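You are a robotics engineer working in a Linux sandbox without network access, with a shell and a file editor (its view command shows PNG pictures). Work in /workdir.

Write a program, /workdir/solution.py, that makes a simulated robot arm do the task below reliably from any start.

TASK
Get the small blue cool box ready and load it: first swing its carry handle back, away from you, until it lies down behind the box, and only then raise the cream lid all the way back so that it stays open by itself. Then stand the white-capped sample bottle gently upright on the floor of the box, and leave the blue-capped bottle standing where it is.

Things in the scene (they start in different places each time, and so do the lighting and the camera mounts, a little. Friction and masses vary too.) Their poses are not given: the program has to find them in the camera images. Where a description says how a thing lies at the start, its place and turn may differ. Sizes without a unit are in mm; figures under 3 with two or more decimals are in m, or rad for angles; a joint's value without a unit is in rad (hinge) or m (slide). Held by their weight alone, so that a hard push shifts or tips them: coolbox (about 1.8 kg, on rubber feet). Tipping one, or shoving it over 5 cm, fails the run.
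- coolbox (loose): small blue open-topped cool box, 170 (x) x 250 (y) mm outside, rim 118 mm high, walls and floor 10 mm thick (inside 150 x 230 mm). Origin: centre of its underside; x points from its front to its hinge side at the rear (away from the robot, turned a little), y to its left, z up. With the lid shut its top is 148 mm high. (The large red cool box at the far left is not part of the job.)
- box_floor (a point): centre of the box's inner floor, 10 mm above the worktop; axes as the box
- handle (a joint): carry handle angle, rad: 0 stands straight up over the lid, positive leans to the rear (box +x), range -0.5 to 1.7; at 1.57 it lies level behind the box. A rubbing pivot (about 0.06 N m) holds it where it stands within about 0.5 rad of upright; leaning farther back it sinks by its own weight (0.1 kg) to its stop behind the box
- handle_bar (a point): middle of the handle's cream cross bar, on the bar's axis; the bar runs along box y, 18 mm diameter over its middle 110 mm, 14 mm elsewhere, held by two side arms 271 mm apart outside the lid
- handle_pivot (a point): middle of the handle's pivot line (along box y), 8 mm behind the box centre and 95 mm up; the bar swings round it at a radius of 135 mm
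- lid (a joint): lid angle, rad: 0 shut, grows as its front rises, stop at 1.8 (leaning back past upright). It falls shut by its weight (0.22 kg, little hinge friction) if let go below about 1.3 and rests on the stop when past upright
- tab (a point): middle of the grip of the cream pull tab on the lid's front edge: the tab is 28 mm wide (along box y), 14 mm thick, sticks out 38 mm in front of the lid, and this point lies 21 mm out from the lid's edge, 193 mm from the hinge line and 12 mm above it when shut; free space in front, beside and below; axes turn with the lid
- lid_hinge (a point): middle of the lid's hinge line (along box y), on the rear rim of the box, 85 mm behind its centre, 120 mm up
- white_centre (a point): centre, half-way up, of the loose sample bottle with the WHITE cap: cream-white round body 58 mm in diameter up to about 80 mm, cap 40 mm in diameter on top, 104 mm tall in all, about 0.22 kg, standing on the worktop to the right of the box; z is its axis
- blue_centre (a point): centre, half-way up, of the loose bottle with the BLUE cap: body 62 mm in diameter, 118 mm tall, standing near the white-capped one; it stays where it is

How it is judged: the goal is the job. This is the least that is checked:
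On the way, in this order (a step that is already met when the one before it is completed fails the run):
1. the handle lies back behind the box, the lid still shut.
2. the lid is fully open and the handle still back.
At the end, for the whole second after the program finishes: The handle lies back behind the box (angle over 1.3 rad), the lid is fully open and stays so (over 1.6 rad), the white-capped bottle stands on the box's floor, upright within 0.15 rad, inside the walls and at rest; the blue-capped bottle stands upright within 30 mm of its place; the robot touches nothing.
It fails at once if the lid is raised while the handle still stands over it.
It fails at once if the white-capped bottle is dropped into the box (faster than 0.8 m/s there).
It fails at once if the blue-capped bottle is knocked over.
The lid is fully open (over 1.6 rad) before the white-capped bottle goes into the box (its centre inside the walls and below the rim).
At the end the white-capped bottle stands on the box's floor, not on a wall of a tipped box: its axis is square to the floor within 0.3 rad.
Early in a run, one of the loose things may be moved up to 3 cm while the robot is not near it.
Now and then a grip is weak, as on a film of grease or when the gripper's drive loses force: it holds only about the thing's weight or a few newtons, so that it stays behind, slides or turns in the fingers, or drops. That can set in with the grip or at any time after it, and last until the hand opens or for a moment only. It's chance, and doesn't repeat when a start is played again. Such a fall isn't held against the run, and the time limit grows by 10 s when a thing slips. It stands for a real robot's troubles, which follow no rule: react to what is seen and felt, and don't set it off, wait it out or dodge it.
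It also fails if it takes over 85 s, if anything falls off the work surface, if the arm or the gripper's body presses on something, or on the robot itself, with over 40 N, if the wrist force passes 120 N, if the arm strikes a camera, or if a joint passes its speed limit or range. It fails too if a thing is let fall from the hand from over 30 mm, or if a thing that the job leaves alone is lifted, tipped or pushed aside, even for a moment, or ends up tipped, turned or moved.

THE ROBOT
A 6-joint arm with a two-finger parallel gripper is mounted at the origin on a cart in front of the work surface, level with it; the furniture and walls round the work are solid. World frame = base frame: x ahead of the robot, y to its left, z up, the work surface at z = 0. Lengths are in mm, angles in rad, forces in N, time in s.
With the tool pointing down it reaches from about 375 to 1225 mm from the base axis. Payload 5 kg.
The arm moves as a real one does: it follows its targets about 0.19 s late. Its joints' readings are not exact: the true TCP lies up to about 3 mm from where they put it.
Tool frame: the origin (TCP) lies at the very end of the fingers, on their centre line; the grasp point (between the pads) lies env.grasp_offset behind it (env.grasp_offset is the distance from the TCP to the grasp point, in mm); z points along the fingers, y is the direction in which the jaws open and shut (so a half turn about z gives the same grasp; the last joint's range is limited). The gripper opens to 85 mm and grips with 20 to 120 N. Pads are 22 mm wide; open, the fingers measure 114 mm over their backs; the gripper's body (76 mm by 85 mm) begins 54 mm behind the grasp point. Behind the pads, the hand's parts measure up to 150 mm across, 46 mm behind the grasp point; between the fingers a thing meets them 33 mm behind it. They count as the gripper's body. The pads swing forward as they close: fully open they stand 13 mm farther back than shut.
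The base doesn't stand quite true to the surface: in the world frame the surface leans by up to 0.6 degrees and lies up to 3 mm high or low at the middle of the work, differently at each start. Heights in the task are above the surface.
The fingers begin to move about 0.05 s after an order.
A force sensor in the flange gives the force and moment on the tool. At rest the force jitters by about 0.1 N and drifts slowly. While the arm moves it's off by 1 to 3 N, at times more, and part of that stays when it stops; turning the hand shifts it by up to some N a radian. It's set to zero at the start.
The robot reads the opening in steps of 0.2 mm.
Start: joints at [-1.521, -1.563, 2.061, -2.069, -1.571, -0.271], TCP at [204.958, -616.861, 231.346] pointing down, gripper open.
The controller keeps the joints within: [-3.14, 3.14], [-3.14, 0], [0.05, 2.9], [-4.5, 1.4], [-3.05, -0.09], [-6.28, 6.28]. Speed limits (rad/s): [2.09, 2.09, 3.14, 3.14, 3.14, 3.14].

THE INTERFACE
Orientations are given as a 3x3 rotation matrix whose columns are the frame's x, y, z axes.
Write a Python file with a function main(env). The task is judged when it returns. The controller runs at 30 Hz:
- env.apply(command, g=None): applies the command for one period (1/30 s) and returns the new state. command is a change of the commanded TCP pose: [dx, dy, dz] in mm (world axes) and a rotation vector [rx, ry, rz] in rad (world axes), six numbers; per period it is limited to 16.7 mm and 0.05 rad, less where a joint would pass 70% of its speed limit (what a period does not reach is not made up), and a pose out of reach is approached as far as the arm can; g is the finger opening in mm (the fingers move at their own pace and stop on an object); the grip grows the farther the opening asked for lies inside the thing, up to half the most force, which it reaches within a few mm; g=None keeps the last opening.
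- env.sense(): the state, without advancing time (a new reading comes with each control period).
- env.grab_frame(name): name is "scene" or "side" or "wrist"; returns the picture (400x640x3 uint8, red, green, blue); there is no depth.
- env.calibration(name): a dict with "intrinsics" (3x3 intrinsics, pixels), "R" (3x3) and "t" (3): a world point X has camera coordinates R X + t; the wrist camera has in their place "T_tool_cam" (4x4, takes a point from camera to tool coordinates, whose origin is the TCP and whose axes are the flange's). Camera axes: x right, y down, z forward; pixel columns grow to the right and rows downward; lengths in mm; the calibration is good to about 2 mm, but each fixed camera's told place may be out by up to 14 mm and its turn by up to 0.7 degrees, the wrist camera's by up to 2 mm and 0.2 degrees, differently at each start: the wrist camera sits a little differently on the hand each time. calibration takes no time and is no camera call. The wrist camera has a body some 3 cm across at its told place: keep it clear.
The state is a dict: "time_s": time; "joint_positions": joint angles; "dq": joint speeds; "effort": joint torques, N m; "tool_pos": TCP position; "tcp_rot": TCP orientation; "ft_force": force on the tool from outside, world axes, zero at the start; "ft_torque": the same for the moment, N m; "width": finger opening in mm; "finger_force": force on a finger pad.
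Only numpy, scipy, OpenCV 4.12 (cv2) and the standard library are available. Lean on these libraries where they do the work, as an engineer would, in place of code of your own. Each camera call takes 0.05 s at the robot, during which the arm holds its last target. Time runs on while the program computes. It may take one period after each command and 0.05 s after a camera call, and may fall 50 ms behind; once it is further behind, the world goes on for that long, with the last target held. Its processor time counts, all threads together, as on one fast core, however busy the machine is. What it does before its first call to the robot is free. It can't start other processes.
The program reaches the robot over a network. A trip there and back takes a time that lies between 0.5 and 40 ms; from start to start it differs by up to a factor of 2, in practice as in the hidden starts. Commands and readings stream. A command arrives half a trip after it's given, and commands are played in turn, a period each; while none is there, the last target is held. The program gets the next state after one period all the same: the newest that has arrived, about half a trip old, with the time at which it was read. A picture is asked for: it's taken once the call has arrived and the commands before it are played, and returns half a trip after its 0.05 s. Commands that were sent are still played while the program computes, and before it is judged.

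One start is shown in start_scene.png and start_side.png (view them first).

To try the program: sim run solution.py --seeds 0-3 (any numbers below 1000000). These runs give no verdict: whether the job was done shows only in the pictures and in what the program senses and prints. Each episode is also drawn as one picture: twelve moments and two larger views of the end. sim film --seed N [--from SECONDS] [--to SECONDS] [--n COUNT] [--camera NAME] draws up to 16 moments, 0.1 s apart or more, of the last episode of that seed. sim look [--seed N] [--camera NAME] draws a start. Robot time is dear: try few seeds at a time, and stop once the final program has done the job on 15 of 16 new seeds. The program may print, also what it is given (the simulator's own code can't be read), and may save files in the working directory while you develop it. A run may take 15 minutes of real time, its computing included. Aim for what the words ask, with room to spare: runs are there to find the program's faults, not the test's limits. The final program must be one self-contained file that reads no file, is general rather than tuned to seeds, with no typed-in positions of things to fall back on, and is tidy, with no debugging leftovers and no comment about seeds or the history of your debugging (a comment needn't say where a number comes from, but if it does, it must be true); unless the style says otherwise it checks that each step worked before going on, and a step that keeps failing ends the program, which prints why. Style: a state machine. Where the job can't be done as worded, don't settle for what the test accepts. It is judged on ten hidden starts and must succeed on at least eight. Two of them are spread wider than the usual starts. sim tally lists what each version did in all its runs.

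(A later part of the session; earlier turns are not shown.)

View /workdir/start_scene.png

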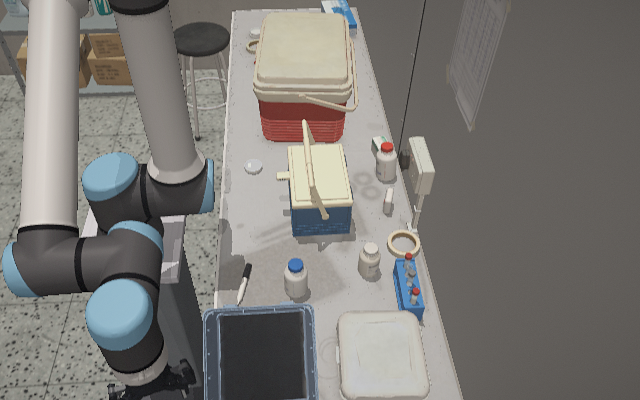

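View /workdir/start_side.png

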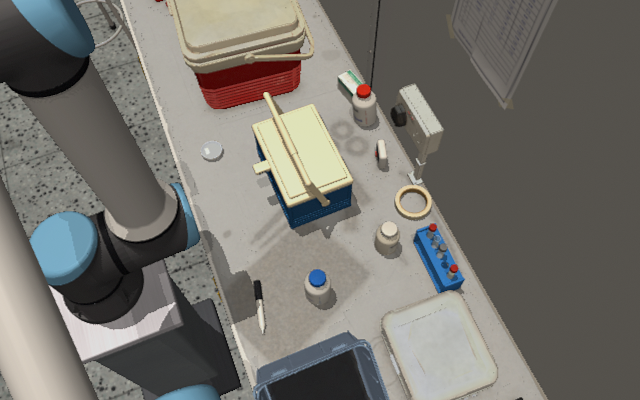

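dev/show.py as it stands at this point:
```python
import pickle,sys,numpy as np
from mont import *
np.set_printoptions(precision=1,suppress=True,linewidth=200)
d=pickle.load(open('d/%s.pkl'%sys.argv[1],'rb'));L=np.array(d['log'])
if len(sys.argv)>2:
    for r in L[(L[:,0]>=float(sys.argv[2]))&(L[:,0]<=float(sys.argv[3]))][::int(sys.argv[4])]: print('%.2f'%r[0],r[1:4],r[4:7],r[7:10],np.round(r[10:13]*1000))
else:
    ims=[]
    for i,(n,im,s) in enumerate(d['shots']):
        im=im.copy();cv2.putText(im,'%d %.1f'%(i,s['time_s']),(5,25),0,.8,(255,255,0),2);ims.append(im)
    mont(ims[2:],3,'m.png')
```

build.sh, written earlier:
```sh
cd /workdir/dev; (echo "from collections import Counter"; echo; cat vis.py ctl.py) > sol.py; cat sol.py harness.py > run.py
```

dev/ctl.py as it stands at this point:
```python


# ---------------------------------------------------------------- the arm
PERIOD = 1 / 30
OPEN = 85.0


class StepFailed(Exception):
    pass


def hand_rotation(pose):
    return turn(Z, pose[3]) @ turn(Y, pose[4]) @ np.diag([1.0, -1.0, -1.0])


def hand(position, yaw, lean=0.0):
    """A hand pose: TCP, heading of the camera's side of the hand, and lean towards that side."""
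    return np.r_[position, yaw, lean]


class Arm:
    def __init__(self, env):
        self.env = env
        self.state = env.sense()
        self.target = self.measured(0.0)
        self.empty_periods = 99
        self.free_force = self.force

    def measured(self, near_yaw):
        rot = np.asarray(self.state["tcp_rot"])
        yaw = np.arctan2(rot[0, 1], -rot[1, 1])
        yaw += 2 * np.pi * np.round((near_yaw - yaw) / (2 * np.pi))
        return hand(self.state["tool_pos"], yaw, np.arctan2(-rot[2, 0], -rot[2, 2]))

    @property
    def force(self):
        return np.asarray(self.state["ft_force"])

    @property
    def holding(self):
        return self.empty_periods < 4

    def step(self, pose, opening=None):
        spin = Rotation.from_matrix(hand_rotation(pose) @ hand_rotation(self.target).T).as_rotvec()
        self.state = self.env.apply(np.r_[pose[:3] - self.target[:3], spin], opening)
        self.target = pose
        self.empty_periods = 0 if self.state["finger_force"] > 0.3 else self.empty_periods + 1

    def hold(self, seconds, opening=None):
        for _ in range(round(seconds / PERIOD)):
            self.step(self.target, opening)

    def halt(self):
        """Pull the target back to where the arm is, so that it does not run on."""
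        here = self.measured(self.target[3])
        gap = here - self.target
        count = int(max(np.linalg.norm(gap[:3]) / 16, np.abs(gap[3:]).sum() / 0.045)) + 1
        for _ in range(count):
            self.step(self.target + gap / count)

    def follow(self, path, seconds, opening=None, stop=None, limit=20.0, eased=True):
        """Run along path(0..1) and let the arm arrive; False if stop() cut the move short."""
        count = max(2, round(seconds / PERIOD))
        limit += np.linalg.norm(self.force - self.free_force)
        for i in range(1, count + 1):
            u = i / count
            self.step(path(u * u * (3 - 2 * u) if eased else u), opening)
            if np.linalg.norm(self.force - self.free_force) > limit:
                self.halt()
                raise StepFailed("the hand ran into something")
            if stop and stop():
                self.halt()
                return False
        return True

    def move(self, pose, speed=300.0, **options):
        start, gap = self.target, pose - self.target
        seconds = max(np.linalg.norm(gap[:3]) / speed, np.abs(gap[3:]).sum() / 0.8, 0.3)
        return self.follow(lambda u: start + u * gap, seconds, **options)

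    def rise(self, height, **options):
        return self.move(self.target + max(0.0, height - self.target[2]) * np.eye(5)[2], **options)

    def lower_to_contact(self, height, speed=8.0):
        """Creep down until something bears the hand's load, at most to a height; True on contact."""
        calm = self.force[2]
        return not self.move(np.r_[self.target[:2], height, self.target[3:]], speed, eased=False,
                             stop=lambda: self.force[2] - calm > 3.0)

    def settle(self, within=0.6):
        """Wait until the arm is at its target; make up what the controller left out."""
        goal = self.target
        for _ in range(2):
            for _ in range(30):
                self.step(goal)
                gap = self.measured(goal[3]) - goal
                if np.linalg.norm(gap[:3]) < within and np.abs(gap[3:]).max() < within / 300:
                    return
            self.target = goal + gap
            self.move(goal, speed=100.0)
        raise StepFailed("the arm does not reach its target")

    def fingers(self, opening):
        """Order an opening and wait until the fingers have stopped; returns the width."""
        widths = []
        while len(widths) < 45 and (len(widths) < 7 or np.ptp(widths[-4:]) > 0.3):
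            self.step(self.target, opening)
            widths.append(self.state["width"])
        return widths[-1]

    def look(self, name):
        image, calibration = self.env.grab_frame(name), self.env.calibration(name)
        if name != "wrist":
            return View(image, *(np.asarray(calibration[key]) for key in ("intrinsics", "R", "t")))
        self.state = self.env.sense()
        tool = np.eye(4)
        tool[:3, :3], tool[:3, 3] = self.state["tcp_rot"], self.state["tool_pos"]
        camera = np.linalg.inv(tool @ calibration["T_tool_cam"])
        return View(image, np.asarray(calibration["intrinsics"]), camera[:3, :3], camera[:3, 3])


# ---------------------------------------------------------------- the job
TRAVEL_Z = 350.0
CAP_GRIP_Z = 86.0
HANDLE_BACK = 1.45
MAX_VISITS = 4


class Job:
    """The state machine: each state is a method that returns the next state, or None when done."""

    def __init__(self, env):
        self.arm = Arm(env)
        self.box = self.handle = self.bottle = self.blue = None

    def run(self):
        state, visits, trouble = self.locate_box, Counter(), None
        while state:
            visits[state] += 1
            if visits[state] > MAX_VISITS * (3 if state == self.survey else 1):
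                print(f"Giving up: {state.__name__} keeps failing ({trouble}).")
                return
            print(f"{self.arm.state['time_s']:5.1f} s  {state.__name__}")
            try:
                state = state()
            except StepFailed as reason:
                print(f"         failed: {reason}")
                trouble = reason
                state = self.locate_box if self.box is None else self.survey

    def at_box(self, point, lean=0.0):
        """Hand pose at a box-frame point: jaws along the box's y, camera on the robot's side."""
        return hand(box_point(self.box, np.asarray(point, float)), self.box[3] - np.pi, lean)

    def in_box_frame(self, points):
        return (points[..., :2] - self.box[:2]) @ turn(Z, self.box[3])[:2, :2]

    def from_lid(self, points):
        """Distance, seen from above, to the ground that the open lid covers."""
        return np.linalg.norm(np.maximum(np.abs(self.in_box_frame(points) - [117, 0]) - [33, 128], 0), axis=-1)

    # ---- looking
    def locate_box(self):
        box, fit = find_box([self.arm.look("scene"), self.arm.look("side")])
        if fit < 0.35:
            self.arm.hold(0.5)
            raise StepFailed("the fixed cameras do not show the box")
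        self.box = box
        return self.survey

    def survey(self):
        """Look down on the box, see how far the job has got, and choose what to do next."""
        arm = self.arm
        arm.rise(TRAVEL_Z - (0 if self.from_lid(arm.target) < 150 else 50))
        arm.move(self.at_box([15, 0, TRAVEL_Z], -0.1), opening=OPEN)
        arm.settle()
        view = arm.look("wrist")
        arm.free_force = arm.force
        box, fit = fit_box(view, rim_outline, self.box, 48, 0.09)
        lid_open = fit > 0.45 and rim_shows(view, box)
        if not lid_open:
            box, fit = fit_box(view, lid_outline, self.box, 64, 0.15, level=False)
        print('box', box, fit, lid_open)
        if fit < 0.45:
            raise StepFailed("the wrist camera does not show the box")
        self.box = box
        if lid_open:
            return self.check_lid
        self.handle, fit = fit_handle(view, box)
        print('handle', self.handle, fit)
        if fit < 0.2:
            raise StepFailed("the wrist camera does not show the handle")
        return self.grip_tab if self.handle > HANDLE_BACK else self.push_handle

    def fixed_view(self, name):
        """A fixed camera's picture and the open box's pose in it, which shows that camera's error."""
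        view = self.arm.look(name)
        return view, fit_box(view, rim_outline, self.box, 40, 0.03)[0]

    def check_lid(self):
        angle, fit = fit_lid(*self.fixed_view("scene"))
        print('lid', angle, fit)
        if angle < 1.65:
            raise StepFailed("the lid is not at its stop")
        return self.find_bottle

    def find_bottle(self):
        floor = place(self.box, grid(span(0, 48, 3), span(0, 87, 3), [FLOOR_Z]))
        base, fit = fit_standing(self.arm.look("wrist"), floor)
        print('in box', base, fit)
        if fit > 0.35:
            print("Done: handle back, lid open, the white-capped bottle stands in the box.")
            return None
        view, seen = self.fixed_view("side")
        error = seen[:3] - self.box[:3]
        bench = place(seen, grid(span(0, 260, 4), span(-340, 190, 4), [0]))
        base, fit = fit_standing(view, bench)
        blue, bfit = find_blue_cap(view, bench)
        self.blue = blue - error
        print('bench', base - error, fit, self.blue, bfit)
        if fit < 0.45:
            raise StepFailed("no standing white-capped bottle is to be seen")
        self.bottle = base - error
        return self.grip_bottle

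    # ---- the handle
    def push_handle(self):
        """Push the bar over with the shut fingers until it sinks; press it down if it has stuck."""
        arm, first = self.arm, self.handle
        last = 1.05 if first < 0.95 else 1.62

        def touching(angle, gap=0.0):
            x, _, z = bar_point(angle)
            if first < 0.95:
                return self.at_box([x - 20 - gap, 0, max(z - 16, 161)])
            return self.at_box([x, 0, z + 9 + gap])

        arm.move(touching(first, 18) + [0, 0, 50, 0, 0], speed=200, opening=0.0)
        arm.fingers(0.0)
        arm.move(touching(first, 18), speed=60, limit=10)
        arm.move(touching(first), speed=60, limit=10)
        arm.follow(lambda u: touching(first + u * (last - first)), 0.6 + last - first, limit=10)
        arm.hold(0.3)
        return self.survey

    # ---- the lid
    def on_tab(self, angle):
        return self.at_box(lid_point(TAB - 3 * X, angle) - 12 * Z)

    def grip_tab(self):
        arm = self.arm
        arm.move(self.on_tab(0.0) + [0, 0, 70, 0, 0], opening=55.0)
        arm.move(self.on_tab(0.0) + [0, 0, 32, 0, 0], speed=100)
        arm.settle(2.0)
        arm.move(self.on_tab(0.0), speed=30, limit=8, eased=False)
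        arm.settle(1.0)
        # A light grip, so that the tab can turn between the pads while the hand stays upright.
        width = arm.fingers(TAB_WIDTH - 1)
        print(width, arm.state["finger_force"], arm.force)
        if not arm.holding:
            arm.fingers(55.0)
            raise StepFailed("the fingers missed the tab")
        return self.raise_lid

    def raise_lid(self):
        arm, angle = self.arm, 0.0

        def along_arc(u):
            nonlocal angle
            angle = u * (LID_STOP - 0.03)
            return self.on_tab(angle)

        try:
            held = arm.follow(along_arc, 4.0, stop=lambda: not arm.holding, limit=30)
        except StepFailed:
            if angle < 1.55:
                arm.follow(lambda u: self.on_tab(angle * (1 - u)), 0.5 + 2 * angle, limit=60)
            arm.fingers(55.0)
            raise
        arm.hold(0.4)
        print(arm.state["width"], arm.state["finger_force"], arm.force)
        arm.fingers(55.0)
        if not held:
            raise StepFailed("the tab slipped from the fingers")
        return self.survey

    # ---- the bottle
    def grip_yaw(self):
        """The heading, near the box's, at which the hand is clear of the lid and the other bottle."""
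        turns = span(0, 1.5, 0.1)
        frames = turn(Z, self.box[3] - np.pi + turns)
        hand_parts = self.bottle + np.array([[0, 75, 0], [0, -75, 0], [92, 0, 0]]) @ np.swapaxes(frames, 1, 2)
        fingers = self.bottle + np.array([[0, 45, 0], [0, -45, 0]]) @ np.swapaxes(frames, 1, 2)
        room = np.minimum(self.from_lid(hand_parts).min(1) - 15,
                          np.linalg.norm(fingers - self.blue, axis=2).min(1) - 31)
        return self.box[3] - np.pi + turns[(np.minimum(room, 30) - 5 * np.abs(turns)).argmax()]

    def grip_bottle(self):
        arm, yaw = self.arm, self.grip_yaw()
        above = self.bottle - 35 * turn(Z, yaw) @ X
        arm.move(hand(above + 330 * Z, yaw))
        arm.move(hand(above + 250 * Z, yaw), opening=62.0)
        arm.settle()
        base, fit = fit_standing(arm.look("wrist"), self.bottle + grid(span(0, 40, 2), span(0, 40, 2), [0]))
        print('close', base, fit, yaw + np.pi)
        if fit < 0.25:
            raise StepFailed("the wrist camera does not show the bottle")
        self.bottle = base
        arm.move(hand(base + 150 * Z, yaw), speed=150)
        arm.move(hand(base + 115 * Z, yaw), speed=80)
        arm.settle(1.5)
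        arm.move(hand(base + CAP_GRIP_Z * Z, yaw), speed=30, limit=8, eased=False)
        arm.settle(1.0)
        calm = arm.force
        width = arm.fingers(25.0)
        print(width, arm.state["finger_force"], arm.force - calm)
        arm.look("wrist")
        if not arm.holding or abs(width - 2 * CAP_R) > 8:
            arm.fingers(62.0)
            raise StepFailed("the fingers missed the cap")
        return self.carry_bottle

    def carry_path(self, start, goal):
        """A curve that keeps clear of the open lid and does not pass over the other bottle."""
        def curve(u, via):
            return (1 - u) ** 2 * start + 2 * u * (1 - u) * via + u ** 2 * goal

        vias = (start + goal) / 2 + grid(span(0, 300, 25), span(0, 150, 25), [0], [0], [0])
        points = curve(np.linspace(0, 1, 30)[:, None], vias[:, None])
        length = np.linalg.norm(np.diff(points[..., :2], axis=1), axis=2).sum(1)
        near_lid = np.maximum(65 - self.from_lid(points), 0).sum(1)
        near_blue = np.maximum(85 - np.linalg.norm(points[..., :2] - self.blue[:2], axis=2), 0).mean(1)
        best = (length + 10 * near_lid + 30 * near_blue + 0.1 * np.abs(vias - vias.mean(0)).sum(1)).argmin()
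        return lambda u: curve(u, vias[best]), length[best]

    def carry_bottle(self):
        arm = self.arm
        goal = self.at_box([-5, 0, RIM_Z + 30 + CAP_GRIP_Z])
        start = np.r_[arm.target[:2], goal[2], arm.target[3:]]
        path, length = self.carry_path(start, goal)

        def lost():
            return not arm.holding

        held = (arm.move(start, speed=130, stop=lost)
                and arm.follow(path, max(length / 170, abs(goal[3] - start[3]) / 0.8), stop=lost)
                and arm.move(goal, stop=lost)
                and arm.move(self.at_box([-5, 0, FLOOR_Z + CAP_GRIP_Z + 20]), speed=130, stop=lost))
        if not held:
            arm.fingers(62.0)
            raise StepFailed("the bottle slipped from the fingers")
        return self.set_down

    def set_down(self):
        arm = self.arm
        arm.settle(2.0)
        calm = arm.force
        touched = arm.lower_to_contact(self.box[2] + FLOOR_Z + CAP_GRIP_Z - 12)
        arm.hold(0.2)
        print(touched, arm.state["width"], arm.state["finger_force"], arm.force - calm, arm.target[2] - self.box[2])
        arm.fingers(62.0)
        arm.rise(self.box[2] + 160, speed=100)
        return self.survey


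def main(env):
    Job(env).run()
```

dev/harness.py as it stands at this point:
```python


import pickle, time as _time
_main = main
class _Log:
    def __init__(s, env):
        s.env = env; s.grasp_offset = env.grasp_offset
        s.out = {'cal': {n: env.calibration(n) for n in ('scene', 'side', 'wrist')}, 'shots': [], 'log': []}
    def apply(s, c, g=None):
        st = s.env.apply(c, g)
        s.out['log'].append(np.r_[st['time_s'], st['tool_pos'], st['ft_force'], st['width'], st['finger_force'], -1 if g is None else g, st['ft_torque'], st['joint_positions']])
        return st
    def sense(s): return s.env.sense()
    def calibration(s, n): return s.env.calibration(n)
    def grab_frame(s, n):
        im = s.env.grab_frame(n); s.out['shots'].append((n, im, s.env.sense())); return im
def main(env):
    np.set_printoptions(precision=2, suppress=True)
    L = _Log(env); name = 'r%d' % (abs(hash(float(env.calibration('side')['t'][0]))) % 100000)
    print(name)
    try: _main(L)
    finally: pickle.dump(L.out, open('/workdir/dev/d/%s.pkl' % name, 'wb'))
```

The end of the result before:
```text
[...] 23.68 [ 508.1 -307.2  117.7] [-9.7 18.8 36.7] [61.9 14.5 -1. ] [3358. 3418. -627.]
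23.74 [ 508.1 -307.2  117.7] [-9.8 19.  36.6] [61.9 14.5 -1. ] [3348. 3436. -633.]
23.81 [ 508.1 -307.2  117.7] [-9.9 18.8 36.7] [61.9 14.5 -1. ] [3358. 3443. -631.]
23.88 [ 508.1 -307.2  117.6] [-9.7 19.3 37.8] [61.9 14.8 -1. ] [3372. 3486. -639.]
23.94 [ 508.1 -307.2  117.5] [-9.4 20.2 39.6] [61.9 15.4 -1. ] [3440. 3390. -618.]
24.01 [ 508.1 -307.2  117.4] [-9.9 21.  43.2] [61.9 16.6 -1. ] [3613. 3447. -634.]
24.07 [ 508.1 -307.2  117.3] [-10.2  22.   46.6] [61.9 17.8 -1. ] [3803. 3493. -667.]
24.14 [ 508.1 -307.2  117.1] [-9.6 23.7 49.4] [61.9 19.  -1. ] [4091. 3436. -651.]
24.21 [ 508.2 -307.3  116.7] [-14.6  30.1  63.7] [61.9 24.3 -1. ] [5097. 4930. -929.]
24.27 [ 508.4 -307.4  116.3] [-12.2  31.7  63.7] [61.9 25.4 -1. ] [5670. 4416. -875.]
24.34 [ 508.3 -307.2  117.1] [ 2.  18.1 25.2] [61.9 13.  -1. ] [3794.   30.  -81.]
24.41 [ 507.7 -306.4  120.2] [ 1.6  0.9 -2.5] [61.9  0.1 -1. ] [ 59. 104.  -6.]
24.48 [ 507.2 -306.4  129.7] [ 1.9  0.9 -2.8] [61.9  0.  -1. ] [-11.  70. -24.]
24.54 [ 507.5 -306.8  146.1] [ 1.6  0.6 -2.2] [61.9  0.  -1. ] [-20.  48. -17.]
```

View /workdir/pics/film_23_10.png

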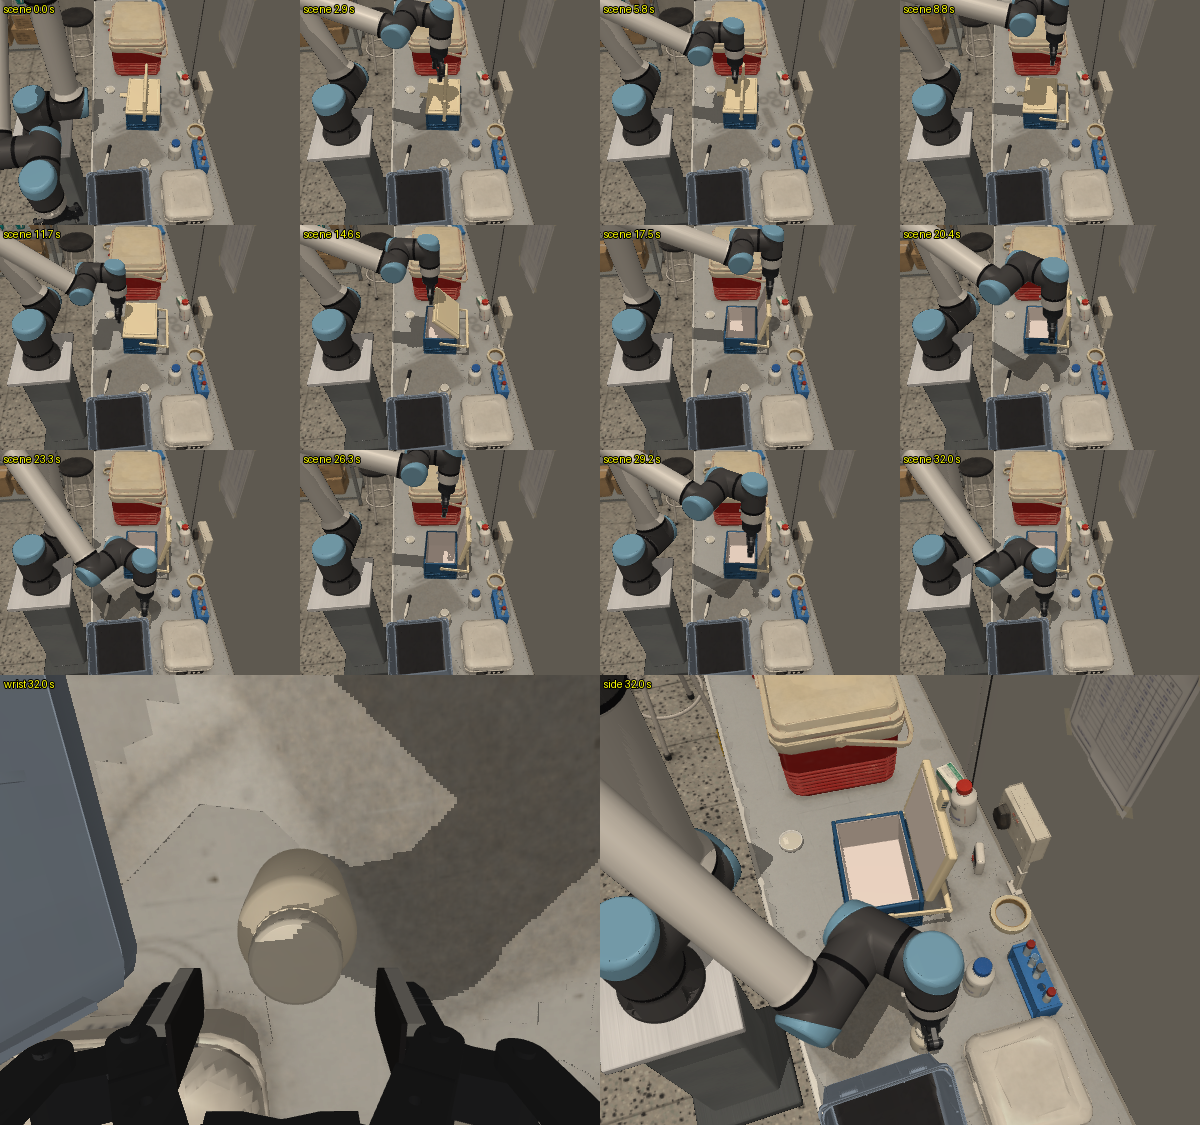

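```bash
cd /workdir/dev; cat > t9.py <<'E'
import pickle,glob,numpy as np,sys
for f in (sys.argv[1:] or sorted(glob.glob('d/r*.pkl'))):
    L=np.array(pickle.load(open(f,'rb'))['log']);on=L[:,8]>1.0
    e=np.flatnonzero(np.diff(np.r_[0,on,0])).reshape(-1,2)
    print(f,[('t%.1f-%.1f F %.0f..%.0f w %.1f..%.1f'%(L[a,0],L[b-1,0],L[a+5:b-3,8].min(),L[a+5:b-3,8].max(),L[a+5:b-3,7].min(),L[a+5:b-3,7].max())) for a,b in e if b-a>9])
E
python3 t9.py
```

```text
d/r12850.pkl ['t12.8-17.4 F 23..27 w 27.5..27.5', 't24.7-32.5 F 58..61 w 37.0..37.0']
d/r226353349.pkl ['t10.9-15.5 F 48..48 w 26.9..27.1', 't22.0-28.1 F 61..67 w 54.2..54.4']
d/r23493.pkl ['t12.3-17.0 F 24..29 w 27.5..27.5', 't21.4-22.0 F 2..6 w 0.0..0.0']
d/r23828.pkl ['t13.0-17.6 F 23..26 w 27.5..27.5', 't24.8-32.6 F 59..61 w 36.5..36.8']
d/r25046.pkl ['t12.8-17.3 F 23..26 w 27.5..27.5', 't24.6-33.0 F 56..59 w 36.8..36.8']
d/r37498.pkl ['t12.1-16.7 F 24..28 w 27.5..27.5', 't23.9-31.7 F 54..57 w 43.9..44.1']
d/r3886.pkl ['t12.1-16.7 F 23..27 w 27.5..27.5']
d/r3955.pkl ['t11.7-16.3 F 23..25 w 27.5..27.5', 't24.7-31.9 F 56..59 w 36.8..37.0']
d/r48851.pkl ['t12.4-17.0 F 23..26 w 27.5..27.5', 't23.9-31.3 F 60..62 w 37.0..37.2']
d/r55556.pkl ['t12.4-17.0 F 24..27 w 27.5..27.5', 't22.9-24.4 F 12..27 w 61.9..61.9']
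d/r58242.pkl ['t11.5-16.1 F 23..26 w 27.5..27.5']
d/r88406.pkl ['t12.7-17.3 F 23..25 w 27.5..27.5', 't24.6-32.1 F 59..61 w 36.5..36.5']
d/r89958.pkl ['t12.5-17.1 F 23..26 w 27.5..27.5', 't24.1-31.8 F 59..62 w 37.2..37.2']
d/r93082.pkl ['t12.5-17.0 F 23..26 w 27.5..27.5', 't24.5-33.0 F 57..60 w 36.5..36.5']
d/r98910.pkl ['t12.4-17.0 F 23..27 w 27.5..27.5', 't26.9-34.1 F 58..61 w 37.2..37.4']
```

```bash
cd /workdir/dev; python3 - <<'E'
c=open('ctl.py').read()
def rep(a,b):
    global c
    assert c.count(a)==1,(a,c.count(a)); c=c.replace(a,b)
rep("        self.free_force = self.force\n","        self.free_force = self.force\n        self.trail = []\n")
rep('''        self.target = pose
''','''        self.target = pose
        self.trail.append(pose)
''')
rep('''    def follow(''','''    def guard(self, limit):
        if self.contact > limit:
            self.halt()
            raise Blocked("the hand ran into something")

    def retrace(self, mark):
        """Go back the way the hand came, to where the trail had a given length."""
        for pose in self.trail[mark:][::-1]:
            self.step(pose)
        self.hold(0.4)

    def follow(''')
rep('''    @property
    def holding''','''    @property
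    def contact(self):
        return np.linalg.norm(self.force - self.free_force)

    @property
    def holding''')
rep("limit += np.linalg.norm(self.force - self.free_force)","limit += self.contact")
rep('''            if np.linalg.norm(self.force - self.free_force) > limit:
                self.halt()
                raise StepFailed("the hand ran into something")
''','''            self.guard(limit)
''')
rep('''                self.step(goal)
''','''                self.step(goal)
                self.guard(18.0)
''')
rep('''within / 300:
                    return''','''within / 300:
                    self.free_force = self.force
                    return''')
rep("        arm.free_force = arm.force\n","")
rep('''class StepFailed(Exception):
    pass
''','''class StepFailed(Exception):
    pass


class Blocked(StepFailed):
    pass
''')
a=c.index("    def raise_lid");b=c.index("        arm.hold(0.4)\n        print(arm.state[\"width\"], arm.state[\"finger_force\"], arm.force)\n")
c=c[:a]+'''    def raise_lid(self):
        arm, mark = self.arm, len(self.arm.trail)
        try:
            held = arm.follow(lambda u: self.on_tab(u * (LID_STOP - 0.03)), 4.0,
                              stop=lambda: not arm.holding, limit=30)
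        except Blocked:
            if self.in_box_frame(arm.target)[0] < HINGE[0]:  # short of upright it would slam shut
                arm.retrace(mark)
            arm.fingers(55.0)
            raise
'''+c[b:]
a=c.index("    def grip_yaw");b=c.index("    def grip_bottle")
c=c[:a]+'''    def grip_yaw(self):
        """The hand's heading for the cap. Jaws along x keep the fingers out of the row of things beside
        the bottles; they turn from that as the lid, the other bottle or an earlier knock demands."""
        turns = span(0, 1.5, 0.1)
        yaws = turns - np.pi / 2
        frames = np.swapaxes(turn(Z, yaws), 1, 2)
        hand_parts = self.bottle + np.array([[0, 72, 0], [0, -72, 0], [92, 0, 0]]) @ frames
        fingers = self.bottle + np.array([[0, 42, 0], [0, -42, 0]]) @ frames
        room = np.minimum(self.from_lid(hand_parts).min(1) - 15,
                          np.linalg.norm(fingers - self.blue, axis=2).min(1) - 31)
        knocked = sum(30 * (np.abs(np.sin(yaws - yaw)) < 0.55) for yaw in self.blocked_yaws)
        return yaws[(np.minimum(room, 20) - 8 * np.abs(turns) - knocked).argmax()]

'''+c[b:]
rep("self.box = self.handle = self.bottle = self.blue = None","self.box = self.handle = self.bottle = self.blue = None\n        self.blocked_yaws = []")
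rep('''        arm.move(hand(base + 150 * Z, yaw), speed=150)
        arm.move(hand(base + 115 * Z, yaw), speed=80)
        arm.settle(1.5)
        arm.move(hand(base + CAP_GRIP_Z * Z, yaw), speed=30, limit=8, eased=False)
        arm.settle(1.0)
''','''        arm.move(hand(base + 140 * Z, yaw), speed=130)
        arm.settle(1.5)
        try:
            arm.move(hand(base + CAP_GRIP_Z * Z, yaw), speed=30, limit=5, eased=False)
            arm.settle(1.0)
        except Blocked:
            self.blocked_yaws.append(yaw)
            raise
''')
c=c.replace("62.0","CAP_OPENING").replace("HANDLE_BACK = 1.45","CAP_OPENING = 56.0\nHANDLE_BACK = 1.45")
a=c.index("        held = (arm.move(start");b=c.index("        if not held:\n            arm.fingers(CAP_OPENING)")
c=c[:a]+'''        mark = len(arm.trail)
        try:
            held = (arm.move(start, speed=130, stop=lost)
                    and arm.follow(path, max(length / 170, abs(goal[3] - start[3]) / 0.8), stop=lost)
                    and arm.move(goal, stop=lost)
                    and arm.move(self.at_box([-5, 0, FLOOR_Z + CAP_GRIP_Z + 22]), speed=130, stop=lost))
        except Blocked:
            arm.retrace(mark)
            arm.fingers(CAP_OPENING)
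            raise
'''+c[b:]
open('ctl.py','w').write(c)
h=open('harness.py').read()
h=h.replace("        st = s.env.apply(c, g)\n","""        now = s.env.sense()
        if FAULT and not s.fired and FAULT(s, now):
            s.fired = True; s.until = now['time_s'] + 0.6; print('INJECT', now['time_s'], now['tool_pos'])
        if now['time_s'] < s.until: g = now['width'] + 6 if now['finger_force'] > 0 else now['width']
        st = s.env.apply(c, g)
""").replace("s.env = env;","s.fired = False; s.until = -1; s.env = env;").replace("_main = main","_main = main\nFAULT = None")
open('harness.py','w').write(h)
E
sh build.sh; cd /workdir; sim run dev/run.py --seeds 10 | grep -v -E " s  (survey|check_lid|locate_box|find_bottle)$"
(cat dev/run.py; echo "FAULT = lambda s, n: n['finger_force'] > 40 and n['tool_pos'][2] > 200") > dev/f1.py
sim run dev/f1.py --seeds 11 | grep -v -E " s  (check_lid|locate_box|find_bottle)$"
(cat dev/run.py; echo "FAULT = lambda s, n: 15 < n['finger_force'] < 40 and n['tool_pos'][2] > 230") > dev/f1.py
sim run dev/f1.py --seeds 12 | grep -v -E " s  (check_lid|locate_box|find_bottle)$"
```

```text
seed 10: ran (38.0 s, 1.24 s of it while the program computed)
  peaks (forces smoothed over 0.04 s; joint_speed as a share of its limit): {'wrist_N': 10.3, 'joint_speed': 0.67}
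  printed:
    r55556
    box [528.31  88.17   0.64  -0.13] 0.7422703504562378 False
    handle 0.010000000000000453 0.64129835
      3.8 s  push_handle
    box [527.72  87.95   1.26  -0.12] 0.7710042595863342 False
    handle 1.722000000000002 0.71543014
      9.4 s  grip_tab
    27.52 24.508372843265533 [-2.04  4.97  8.26]
     12.6 s  raise_lid
    27.52 27.17037409543991 [-0.11 -4.37  4.37]
    box [527.85  88.39   1.26  -0.12] 0.7450379729270935 True
    lid 1.7800000000000007 0.5795367
    in box [470.1   23.62  11.26] 0.18009606003761292
    bench [ 506.1  -310.2     1.26] 0.6642904877662659 [ 656.19 -228.72    1.26] 0.9823571
     18.9 s  grip_bottle
    close [ 508.46 -305.65    1.26] 0.41299962997436523 1.570796326794898
    36.55 58.759208004630636 [-3.1   0.67  9.91]
     26.1 s  carry_bottle
     30.8 s  set_down
    True 36.55 59.97225148952566 [0.06 0.36 5.3 ] 98.2603733314345
    box [528.49  88.4    1.26  -0.12] 0.727966845035553 True
    lid 1.7800000000000007 0.5809395
    in box [520.84  90.12  11.26] 0.5143274664878845
    Done: handle back, lid open, the white-capped bottle stands in the box.
seed 10 drawn, picture: /workdir/pics/film_24_10.png
1 run
seed 11: ran (47.86 s, 2.24 s of it while the program computed)
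  peaks (forces smoothed over 0.04 s; joint_speed as a share of its limit): {'wrist_N': 13.84, 'joint_speed': 0.66}
  printed:
    r12850
      0.0 s  survey
    box [595.9   73.71  -4.05  -0.18] 0.7650248408317566 False
    handle -0.2539999999999998 0.5389975
      3.9 s  push_handle
      8.2 s  survey
    box [595.38  73.62  -3.5   -0.18] 0.8143494129180908 False
    handle 1.706000000000002 0.7731563
      9.8 s  grip_tab
    27.52 23.90306532382965 [-5.75 -2.17  7.68]
     13.0 s  raise_lid
    27.52 26.78918570280075 [-2.89 -2.71  4.35]
     17.8 s  survey
    box [597.14  76.2   -3.5   -0.17] 0.7400704622268677 True
    lid 1.7900000000000007 0.6011233
    in box [536.48  14.07   6.5 ] 0.18688032031059265
    bench [ 571.56 -271.04   -3.5 ] 0.7039304375648499 [ 662.21 -208.77   -3.5 ] 0.9767251
     19.4 s  grip_bottle
    close [ 567.44 -270.99   -3.5 ] 0.4296078681945801 1.570796326794898
    36.765 57.43528393213637 [-1.45  1.23  9.62]
     26.7 s  carry_bottle
             failed: the bottle slipped from the fingers
     27.8 s  survey
    box [597.71  76.12  -3.5   -0.17] 0.7459571957588196 True
    lid 1.7900000000000007 0.59943265
    in box [536.41  14.12   6.5 ] 0.18329158425331116
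    bench [ 570.81 -271.27   -3.5 ] 0.7025166749954224 [ 666.15 -209.66   -3.5 ] 0.9755383
     31.5 s  grip_bottle
    close [ 566.41 -269.9    -3.5 ] 0.4258406460285187 1.570796326794898
    36.765 57.34459864965174 [-1.52  0.53  9.46]
     38.8 s  carry_bottle
    INJECT 39.825 [ 566.72 -270.15  200.74]
             failed: the bottle slipped from the fingers
     40.4 s  survey
    box [597.26  76.27  -3.5   -0.17] 0.748299777507782 True
    lid 1.7900000000000007 0.5995779
    in box [536.6  14.    6.5] 0.1716873049736023
    bench [ 646.84 -226.56   -3.5 ] 0.29730701446533203 [ 662.32 -208.71   -3.5 ] 0.9759106
             failed: no standing white-capped bottle is to be seen
     43.7 s  survey
    box [597.43  76.12  -3.5   -0.17] 0.7304263710975647 True
    lid 1.7900000000000007 0.5998065
    in box [536.56  14.16   6.5 ] 0.181298166513443
    bench [ 647.15 -226.79   -3.5 ] 0.2956961393356323 [ 665.92 -209.65   -3.5 ] 0.9758918
             failed: no standing white-capped bottle is to be seen
     45.2 s  survey
    box [597.13  76.09  -3.5   -0.17] 0.7291866540908813 True
    Giving up: check_lid keeps failing (no standing white-capped bottle is to be seen).
seed 11 drawn, picture: /workdir/pics/film_25_11.png
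1 run
seed 12: ran (57.82 s, 1.68 s of it while the program computed)
  peaks (forces smoothed over 0.04 s; joint_speed as a share of its limit): {'wrist_N': 16.32, 'joint_speed': 0.66}
  printed:
    r25046
      0.0 s  survey
    box [529.62 163.42   1.32  -0.12] 0.7707946300506592 False
    handle -0.11799999999999966 0.52842665
      4.0 s  push_handle
      8.1 s  survey
    box [529.82 163.2    1.59  -0.12] 0.7918992638587952 False
    handle 1.706000000000002 0.71338475
      9.7 s  grip_tab
    27.52 22.884859442710876 [-2.44  2.49  4.41]
     12.9 s  raise_lid
    INJECT 14.675 [462.94 170.92 232.44]
    32.68 0.0 [ 0.71  1.2  -0.17]
             failed: the tab slipped from the fingers
     15.7 s  survey
    box [529.97 163.13   1.59  -0.12] 0.7995562553405762 False
    handle 1.706000000000002 0.71081907
     16.9 s  grip_tab
    27.52 22.908674776554108 [-2.58  0.42  4.86]
     20.1 s  raise_lid
    27.52 25.589606165885925 [-0.9  -6.48  7.3 ]
     24.9 s  survey
    box [529.32 163.77   1.59  -0.11] 0.7338112592697144 True
    lid 1.7700000000000007 0.4941394
    in box [475.02 119.66  11.59] 0.17237703502178192
    bench [ 696.04 -145.06    1.59] 0.6657081842422485 [ 446.63 -239.42    1.59] 0.99995434
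     26.4 s  grip_bottle
    close [ 695.01 -152.49    1.59] 0.5165104269981384 1.570796326794898
    36.98 56.68828654088429 [-1.02  0.55  7.15]
     33.7 s  carry_bottle
             failed: the bottle slipped from the fingers
     34.7 s  survey
    box [529.52 163.8    1.59  -0.11] 0.7219442129135132 True
    lid 1.7700000000000007 0.49301198
    in box [473.46  98.51  11.59] 0.20967203378677368
    bench [ 696.25 -145.16    1.59] 0.6617404818534851 [ 446.61 -239.34    1.59] 0.99998397
     38.3 s  grip_bottle
    close [ 695.19 -152.2     1.59] 0.5130615830421448 1.570796326794898
    36.765 55.67422354768496 [-2.56  0.54  8.2 ]
     45.5 s  carry_bottle
     50.1 s  set_down
    True 36.765 56.99283012247179 [-1.89 -0.2   7.58] 94.11926472893698
     54.8 s  survey
    box [529.26 163.69   1.59  -0.11] 0.729467511177063 True
    lid 1.7700000000000007 0.49459374
    in box [523.46 165.6   11.59] 0.44584813714027405
    Done: handle back, lid open, the white-capped bottle stands in the box.
seed 12 drawn, picture: /workdir/pics/film_26_12.png
1 run
```

```bash
cd /workdir/dev; python3 show.py r12850 26.3 27.9 1; echo; python3 show.py r25046 33.4 34.7 1; python3 show.py r12850; cd ..; sim film --seed 11 --from 39.7 --to 41.3 --n 12 --camera scene; sim tally
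```

View /workdir/pics/film_25_11.png

```text
26.31 [ 567.4 -271.    83.3] [-0.9 -0.6  0.5] [55.9  0.  -1. ] [ -2.  -4. -10.]
26.34 [ 567.4 -271.    83.1] [-0.6 -0.5  0.5] [55.9  0.  25. ] [  2.   4. -19.]
26.38 [ 567.4 -271.    82.9] [-0.6 -0.6  0.3] [55.9  0.  25. ] [ 3. -6. -5.]
26.41 [ 567.4 -271.    82.8] [-0.7 -0.4  0.4] [54.6  0.  25. ] [ -3. -15. -11.]
26.44 [ 567.4 -271.    82.7] [-0.5 -0.2 -0. ] [50.1  0.  25. ] [-5. -2. -8.]
26.48 [ 567.4 -271.    82.7] [-0.7 -0.1  0.3] [45.4  0.  25. ] [  4.  -3. -11.]
26.51 [ 567.5 -271.    82.6] [2.  0.1 5.1] [40.2  2.1 25. ] [  61. -778.   -5.]
26.54 [ 567.7 -271.3   83. ] [-1.7 -1.7  7.7] [36.8 56.9 25. ] [-81. 486. -15.]
26.57 [ 567.8 -271.4   83.1] [-2.3  0.5  9.4] [36.8 57.3 25. ] [224. 611.  -9.]
26.61 [ 567.8 -271.4   83.1] [-2.3  0.5 10. ] [36.8 57.4 25. ] [222. 639.  -2.]
26.64 [ 567.8 -271.4   83.1] [-2.4  0.6 10.1] [36.8 57.4 25. ] [226. 651.  -8.]
26.76 [ 568.1 -271.6   83.4] [-2.3  0.5 14.2] [36.8 57.9 -1. ] [111. 608. -27.]
26.79 [ 568.  -271.6   83.4] [-1.   0.1  9.2] [37.8 23.7 -1. ] [ 61. 244. -16.]
26.82 [ 567.9 -271.5   83.2] [-0.1  0.2  5.3] [38.7  8.  -1. ] [-48. -86. -13.]
26.86 [ 567.8 -271.3   83.2] [ 0.9 -0.1  3.5] [38.9  5.  -1. ] [ -92. -413.  -27.]
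26.89 [ 567.7 -271.2   83.3] [ 0.  -0.3  2. ] [38.9  3.8 -1. ] [   9. -272.   -7.]
26.93 [ 567.6 -271.1   83.8] [0.1 0.2 0.5] [38.9  2.2 -1. ] [  -5. -178.   10.]
26.96 [ 567.5 -271.    84.6] [ 0.  -0.1 -0.5] [38.9  1.3 -1. ] [  9. -79.  -2.]
26.99 [ 567.4 -271.    85.8] [-0.   0.4 -0.8] [38.7  1.8 -1. ] [ 12. -24.  15.]
27.02 [ 567.3 -270.9   87.6] [-0.1  0.2 -1. ] [38.7  2.5 -1. ] [ -0.  -9. -10.]
27.06 [ 567.3 -270.9   89.9] [-0.5 -0.4 -0.4] [38.5  3.5 -1. ] [  3. -12.   6.]
27.09 [ 567.3 -270.9   92.6] [ 0.2 -0.6 -0.9] [38.3  3.9 -1. ] [ 12. -23.  -6.]
27.12 [ 567.3 -270.9   95.9] [-0.  -0.8 -0.4] [37.8  4.  -1. ] [  6. -52.  -3.]
27.16 [ 567.4 -270.9   99.6] [-1.  -0.   0.9] [36.5  1.6 -1. ] [ 13. 199.  -9.]
27.19 [ 567.4 -271.   103.8] [-0.1 -0.2 -0.9] [31.2  0.  -1. ] [-4.  0. -7.]
27.23 [ 567.5 -271.   108.3] [-0.1 -0.7 -0.7] [26.2  0.  -1. ] [ 3. -4. -4.]
27.26 [ 567.5 -271.   113.1] [-0.2 -0.1 -0.9] [25.2  0.  -1. ] [-5.  4. -8.]
27.29 [ 567.5 -271.1  118.4] [-0.2 -0.4 -0.6] [24.9  0.  -1. ] [ 7. -7. -3.]
27.32 [ 567.6 -271.1  123.8] [-1.  -0.5 -0.8] [24.9  0.  -1. ] [ 3.  2. -6.]
27.36 [ 567.6 -271.1  129.5] [-1.1  0.1 -0.5] [24.9  0.  -1. ] [12. 33.  3.]
27.39 [ 567.8 -271.3  134.6] [-1.1  0.2  1.9] [24.9  0.  -1. ] [ 10.   5. -14.]
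27.43 [ 568.1 -271.5  137.5] [-0.  -0.2  3.7] [24.9  0.  56. ] [ -3. -19.   5.]
27.46 [ 568.4 -271.8  137.6] [-0.2  0.2  3.7] [24.9  0.  56. ] [-24. -37.  -3.]
27.49 [ 568.4 -271.7  135.2] [-0.2 -0.1  1.4] [26.4  0.  56. ] [-24. -21.  -9.]
27.52 [ 568.1 -271.5  132. ] [-1.1  0.3 -0.5] [31.  0. 56.] [  6.  10. -13.]
27.56 [ 567.9 -271.3  128.9] [-0.8 -0.2 -0.9] [35.9  0.  56. ] [23. 24. -5.]
27.59 [ 567.7 -271.2  126.3] [-0.2 -1.7 -0.4] [40.8  0.  56. ] [ 18.  14. -15.]
27.62 [ 567.5 -271.1  124.2] [-0.  -1.5  0.1] [45.8  0.  56. ] [-5.  9. -6.]
27.66 [ 567.5 -271.   122.6] [-0.6 -0.4 -0.4] [50.7  0.  56. ] [-8.  0. -7.]
27.69 [ 567.5 -271.   121.5] [-0.1 -0.1  0. ] [55.  0. 56.] [1. 2. 2.]
27.73 [ 567.5 -271.   120.6] [-0.6 -0.3  0.4] [55.9  0.  56. ] [15. -0.  2.]
27.76 [ 567.5 -271.   120. ] [-0.9  0.2  0.5] [55.9  0.  56. ] [ 7.  4. -0.]
27.79 [ 567.5 -271.   119.5] [-0.8  0.2  0.4] [55.9  0.  56. ] [ 1. 10. -8.]
27.82 [ 567.5 -271.   119.2] [-0.5 -0.   0.4] [55.9  0.  56. ] [-3.  2. -3.]
27.86 [ 567.5 -271.1  119. ] [-0.5 -0.3  0.4] [55.9  0.  -1. ] [-2. 13. -5.]
27.89 [ 567.5 -271.1  118.8] [-0.1  0.   0.6] [55.9  0.  -1. ] [ 5. -1. -7.]

33.41 [ 695.  -152.5   87.8] [-0.6  0.5  0. ] [44.1  0.  25. ] [-14. -33.   9.]
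33.44 [ 695.  -152.5   87.7] [-1.9  1.2  8.4] [39.1 15.6 25. ] [ 57. 293.  18.]
33.48 [ 695.3 -152.7   88.1] [-1.   0.6  6. ] [37. 57. 25.] [ 99. 249.   0.]
33.51 [ 695.3 -152.7   88.1] [-1.4  0.6  7.3] [37.  56.7 25. ] [114. 358.  -1.]
33.54 [ 695.3 -152.7   88.1] [-1.7  0.7  6.8] [37.  56.7 25. ] [104. 411.   3.]
33.58 [ 695.3 -152.7   88.1] [-2.   0.8  7.2] [37.  56.7 25. ] [109. 443.  -6.]
33.69 [ 695.7 -152.9   88.6] [-3.4  1.2 12.3] [37.4 39.9 -1. ] [193. 893. -23.]
33.73 [ 695.7 -152.9   88.6] [-3.5  0.9 12.8] [37.8 28.6 -1. ] [128. 885. -11.]
33.76 [ 695.6 -152.8   88.6] [-2.7  0.6 12.6] [38.1 25.9 -1. ] [105. 819.  -3.]
33.79 [ 695.6 -152.8   88.6] [-2.2  0.4  9.1] [38.1 24.8 -1. ] [ 14. 631.  10.]
33.83 [ 695.4 -152.8   88.8] [-2.   0.2  6.6] [38.1 23.2 -1. ] [-78. 445. -10.]
33.86 [ 695.3 -152.7   89.3] [ 0.6 -0.1  3. ] [38.1 20.2 -1. ] [ -61. -102.  -15.]
33.89 [ 695.2 -152.6   90.2] [-0.1 -0.1 -0.5] [38.1 16.8 -1. ] [ -36. -109.    2.]
33.92 [ 695.  -152.5   91.4] [-0.7  0.2 -1.5] [38.1 14.6 -1. ] [ -3. -15.  23.]
33.96 [ 694.9 -152.4   93.2] [-0.7  0.7 -0.5] [38.1 12.4 -1. ] [ 1. 33. 13.]
33.99 [ 694.9 -152.4   95.6] [-0.3  1.   1.8] [37.2 16.3 -1. ] [ 38.  -6. -26.]
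34.02 [ 695.  -152.5   98.6] [-0.5  0.5  3.1] [36.1 21.9 -1. ] [ 14.  23. -12.]
34.06 [ 695.1 -152.6  102.1] [-1.3  0.6  3.7] [34.8 23.8 -1. ] [-4. 27. -6.]
34.09 [ 695.2 -152.6  106. ] [2.3 0.6 1.3] [32.2  0.  -1. ] [ -41. -286.    3.]
34.12 [ 695.2 -152.6  110.2] [ 0.5  1.3 -0.5] [27.1  0.  -1. ] [-28. -19.  14.]
34.16 [ 695.1 -152.6  114.7] [-0.4  1.1 -1. ] [25.2  0.  -1. ] [-5.  3.  8.]
34.19 [ 695.1 -152.5  119.6] [ 0.3  0.4 -0.4] [24.9  0.  -1. ] [-6.  3. 11.]
34.23 [ 695.1 -152.6  124.8] [0.4 0.5 0.2] [24.9  0.  -1. ] [-26. -41.   9.]
34.26 [ 695.1 -152.6  130.2] [-1.   0.7  1.6] [24.9  0.  -1. ] [-4. 32. 14.]
34.29 [ 695.4 -152.7  134.8] [-0.6  0.   3.7] [24.9  0.  -1. ] [ -6. -33.   2.]
34.33 [ 695.8 -152.8  137.2] [-0.6  0.5  3.9] [24.9  0.  56. ] [-37. -28.   9.]
34.36 [ 696.1 -153.   136.7] [-0.5  0.5  3.1] [24.9  0.  56. ] [-20. -76.   3.]
34.39 [ 696.  -152.9  134.3] [-0.5  0.   1.3] [27.5  0.  56. ] [ -7. -40. -25.]
34.42 [ 695.6 -152.8  131.3] [-1.3  0.2  0.4] [32.  0. 56.] [ 13. -15. -17.]
34.46 [ 695.4 -152.7  128.6] [-0.6  0.4  0.1] [37.  0. 56.] [10. -3.  5.]
34.49 [ 695.2 -152.6  126.3] [-0.5  0.1 -0.2] [41.9  0.  56. ] [  5. -14. -11.]
34.52 [ 695.1 -152.5  124.5] [-0.8  0.6 -0.1] [46.9  0.  56. ] [-25. -16.  12.]
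34.56 [ 695.  -152.5  123.2] [-0.2  0.8 -0.4] [51.8  0.  56. ] [-17.  13.  29.]
34.59 [ 695.  -152.5  122.2] [-0.6  0.6 -0.3] [55.5  0.  56. ] [-19. -27.  19.]
34.62 [ 695.  -152.5  121.5] [-0.5  0.6  0.2] [55.9  0.  56. ] [-31. -39.   5.]
34.66 [ 695.  -152.5  120.9] [-0.8  0.5  0.3] [55.9  0.  56. ] [-11. -31.   1.]
34.69 [ 695.  -152.5  120.6] [-0.3  0.7  0.3] [55.9  0.  56. ] [-40. -15.   8.]
picture: /workdir/pics/part_1_11.png
version 1, dev/p0.py: 1 runs, on seeds 0; peak wrist force 0 N, highest fall 0 mm, largest shift of a thing to be left alone 0 mm
version 2, dev/p1.py: 6 runs, on seeds 1-6; peak wrist force 2 N, highest fall 0 mm, largest shift of a thing to be left alone 0 mm
version 3, dev/run.py: 2 runs, on seeds 1-2; peak wrist force 36 N, highest fall 0 mm, largest shift of a thing to be left alone 0 mm
version 4, dev/run.py: 6 runs, on seeds 3-8; peak wrist force 21 N, highest fall 0 mm, largest shift of a thing to be left alone 0 mm
version 5, dev/run.py: 8 runs, on seeds 9-16; peak wrist force 120 N, highest fall 0 mm, largest shift of a thing to be left alone 0 mm
version 6, dev/run.py: 1 runs, on seeds 10; peak wrist force 10 N, highest fall 0 mm, largest shift of a thing to be left alone 0 mm
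version 7, dev/f1.py: 1 runs, on seeds 11; peak wrist force 14 N, highest fall 101 mm, largest shift of a thing to be left alone 0 mm
version 8, dev/f1.py: 1 runs, on seeds 12; peak wrist force 16 N, highest fall 0 mm, largest shift of a thing to be left alone 0 mm
The program as it stands hasn't run.
```

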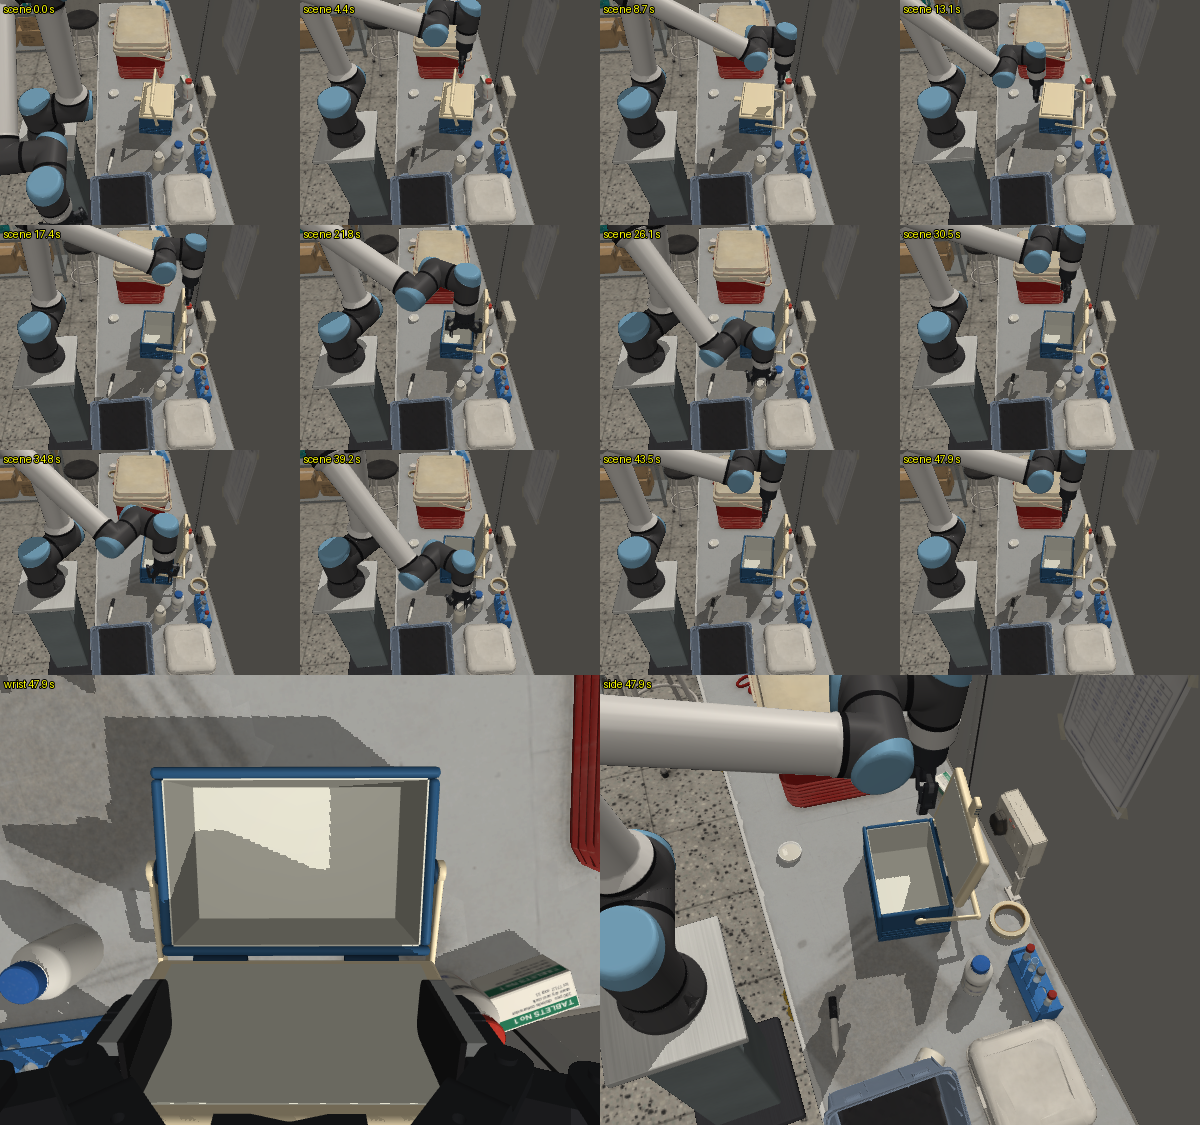

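View /workdir/pics/part_1_11.png

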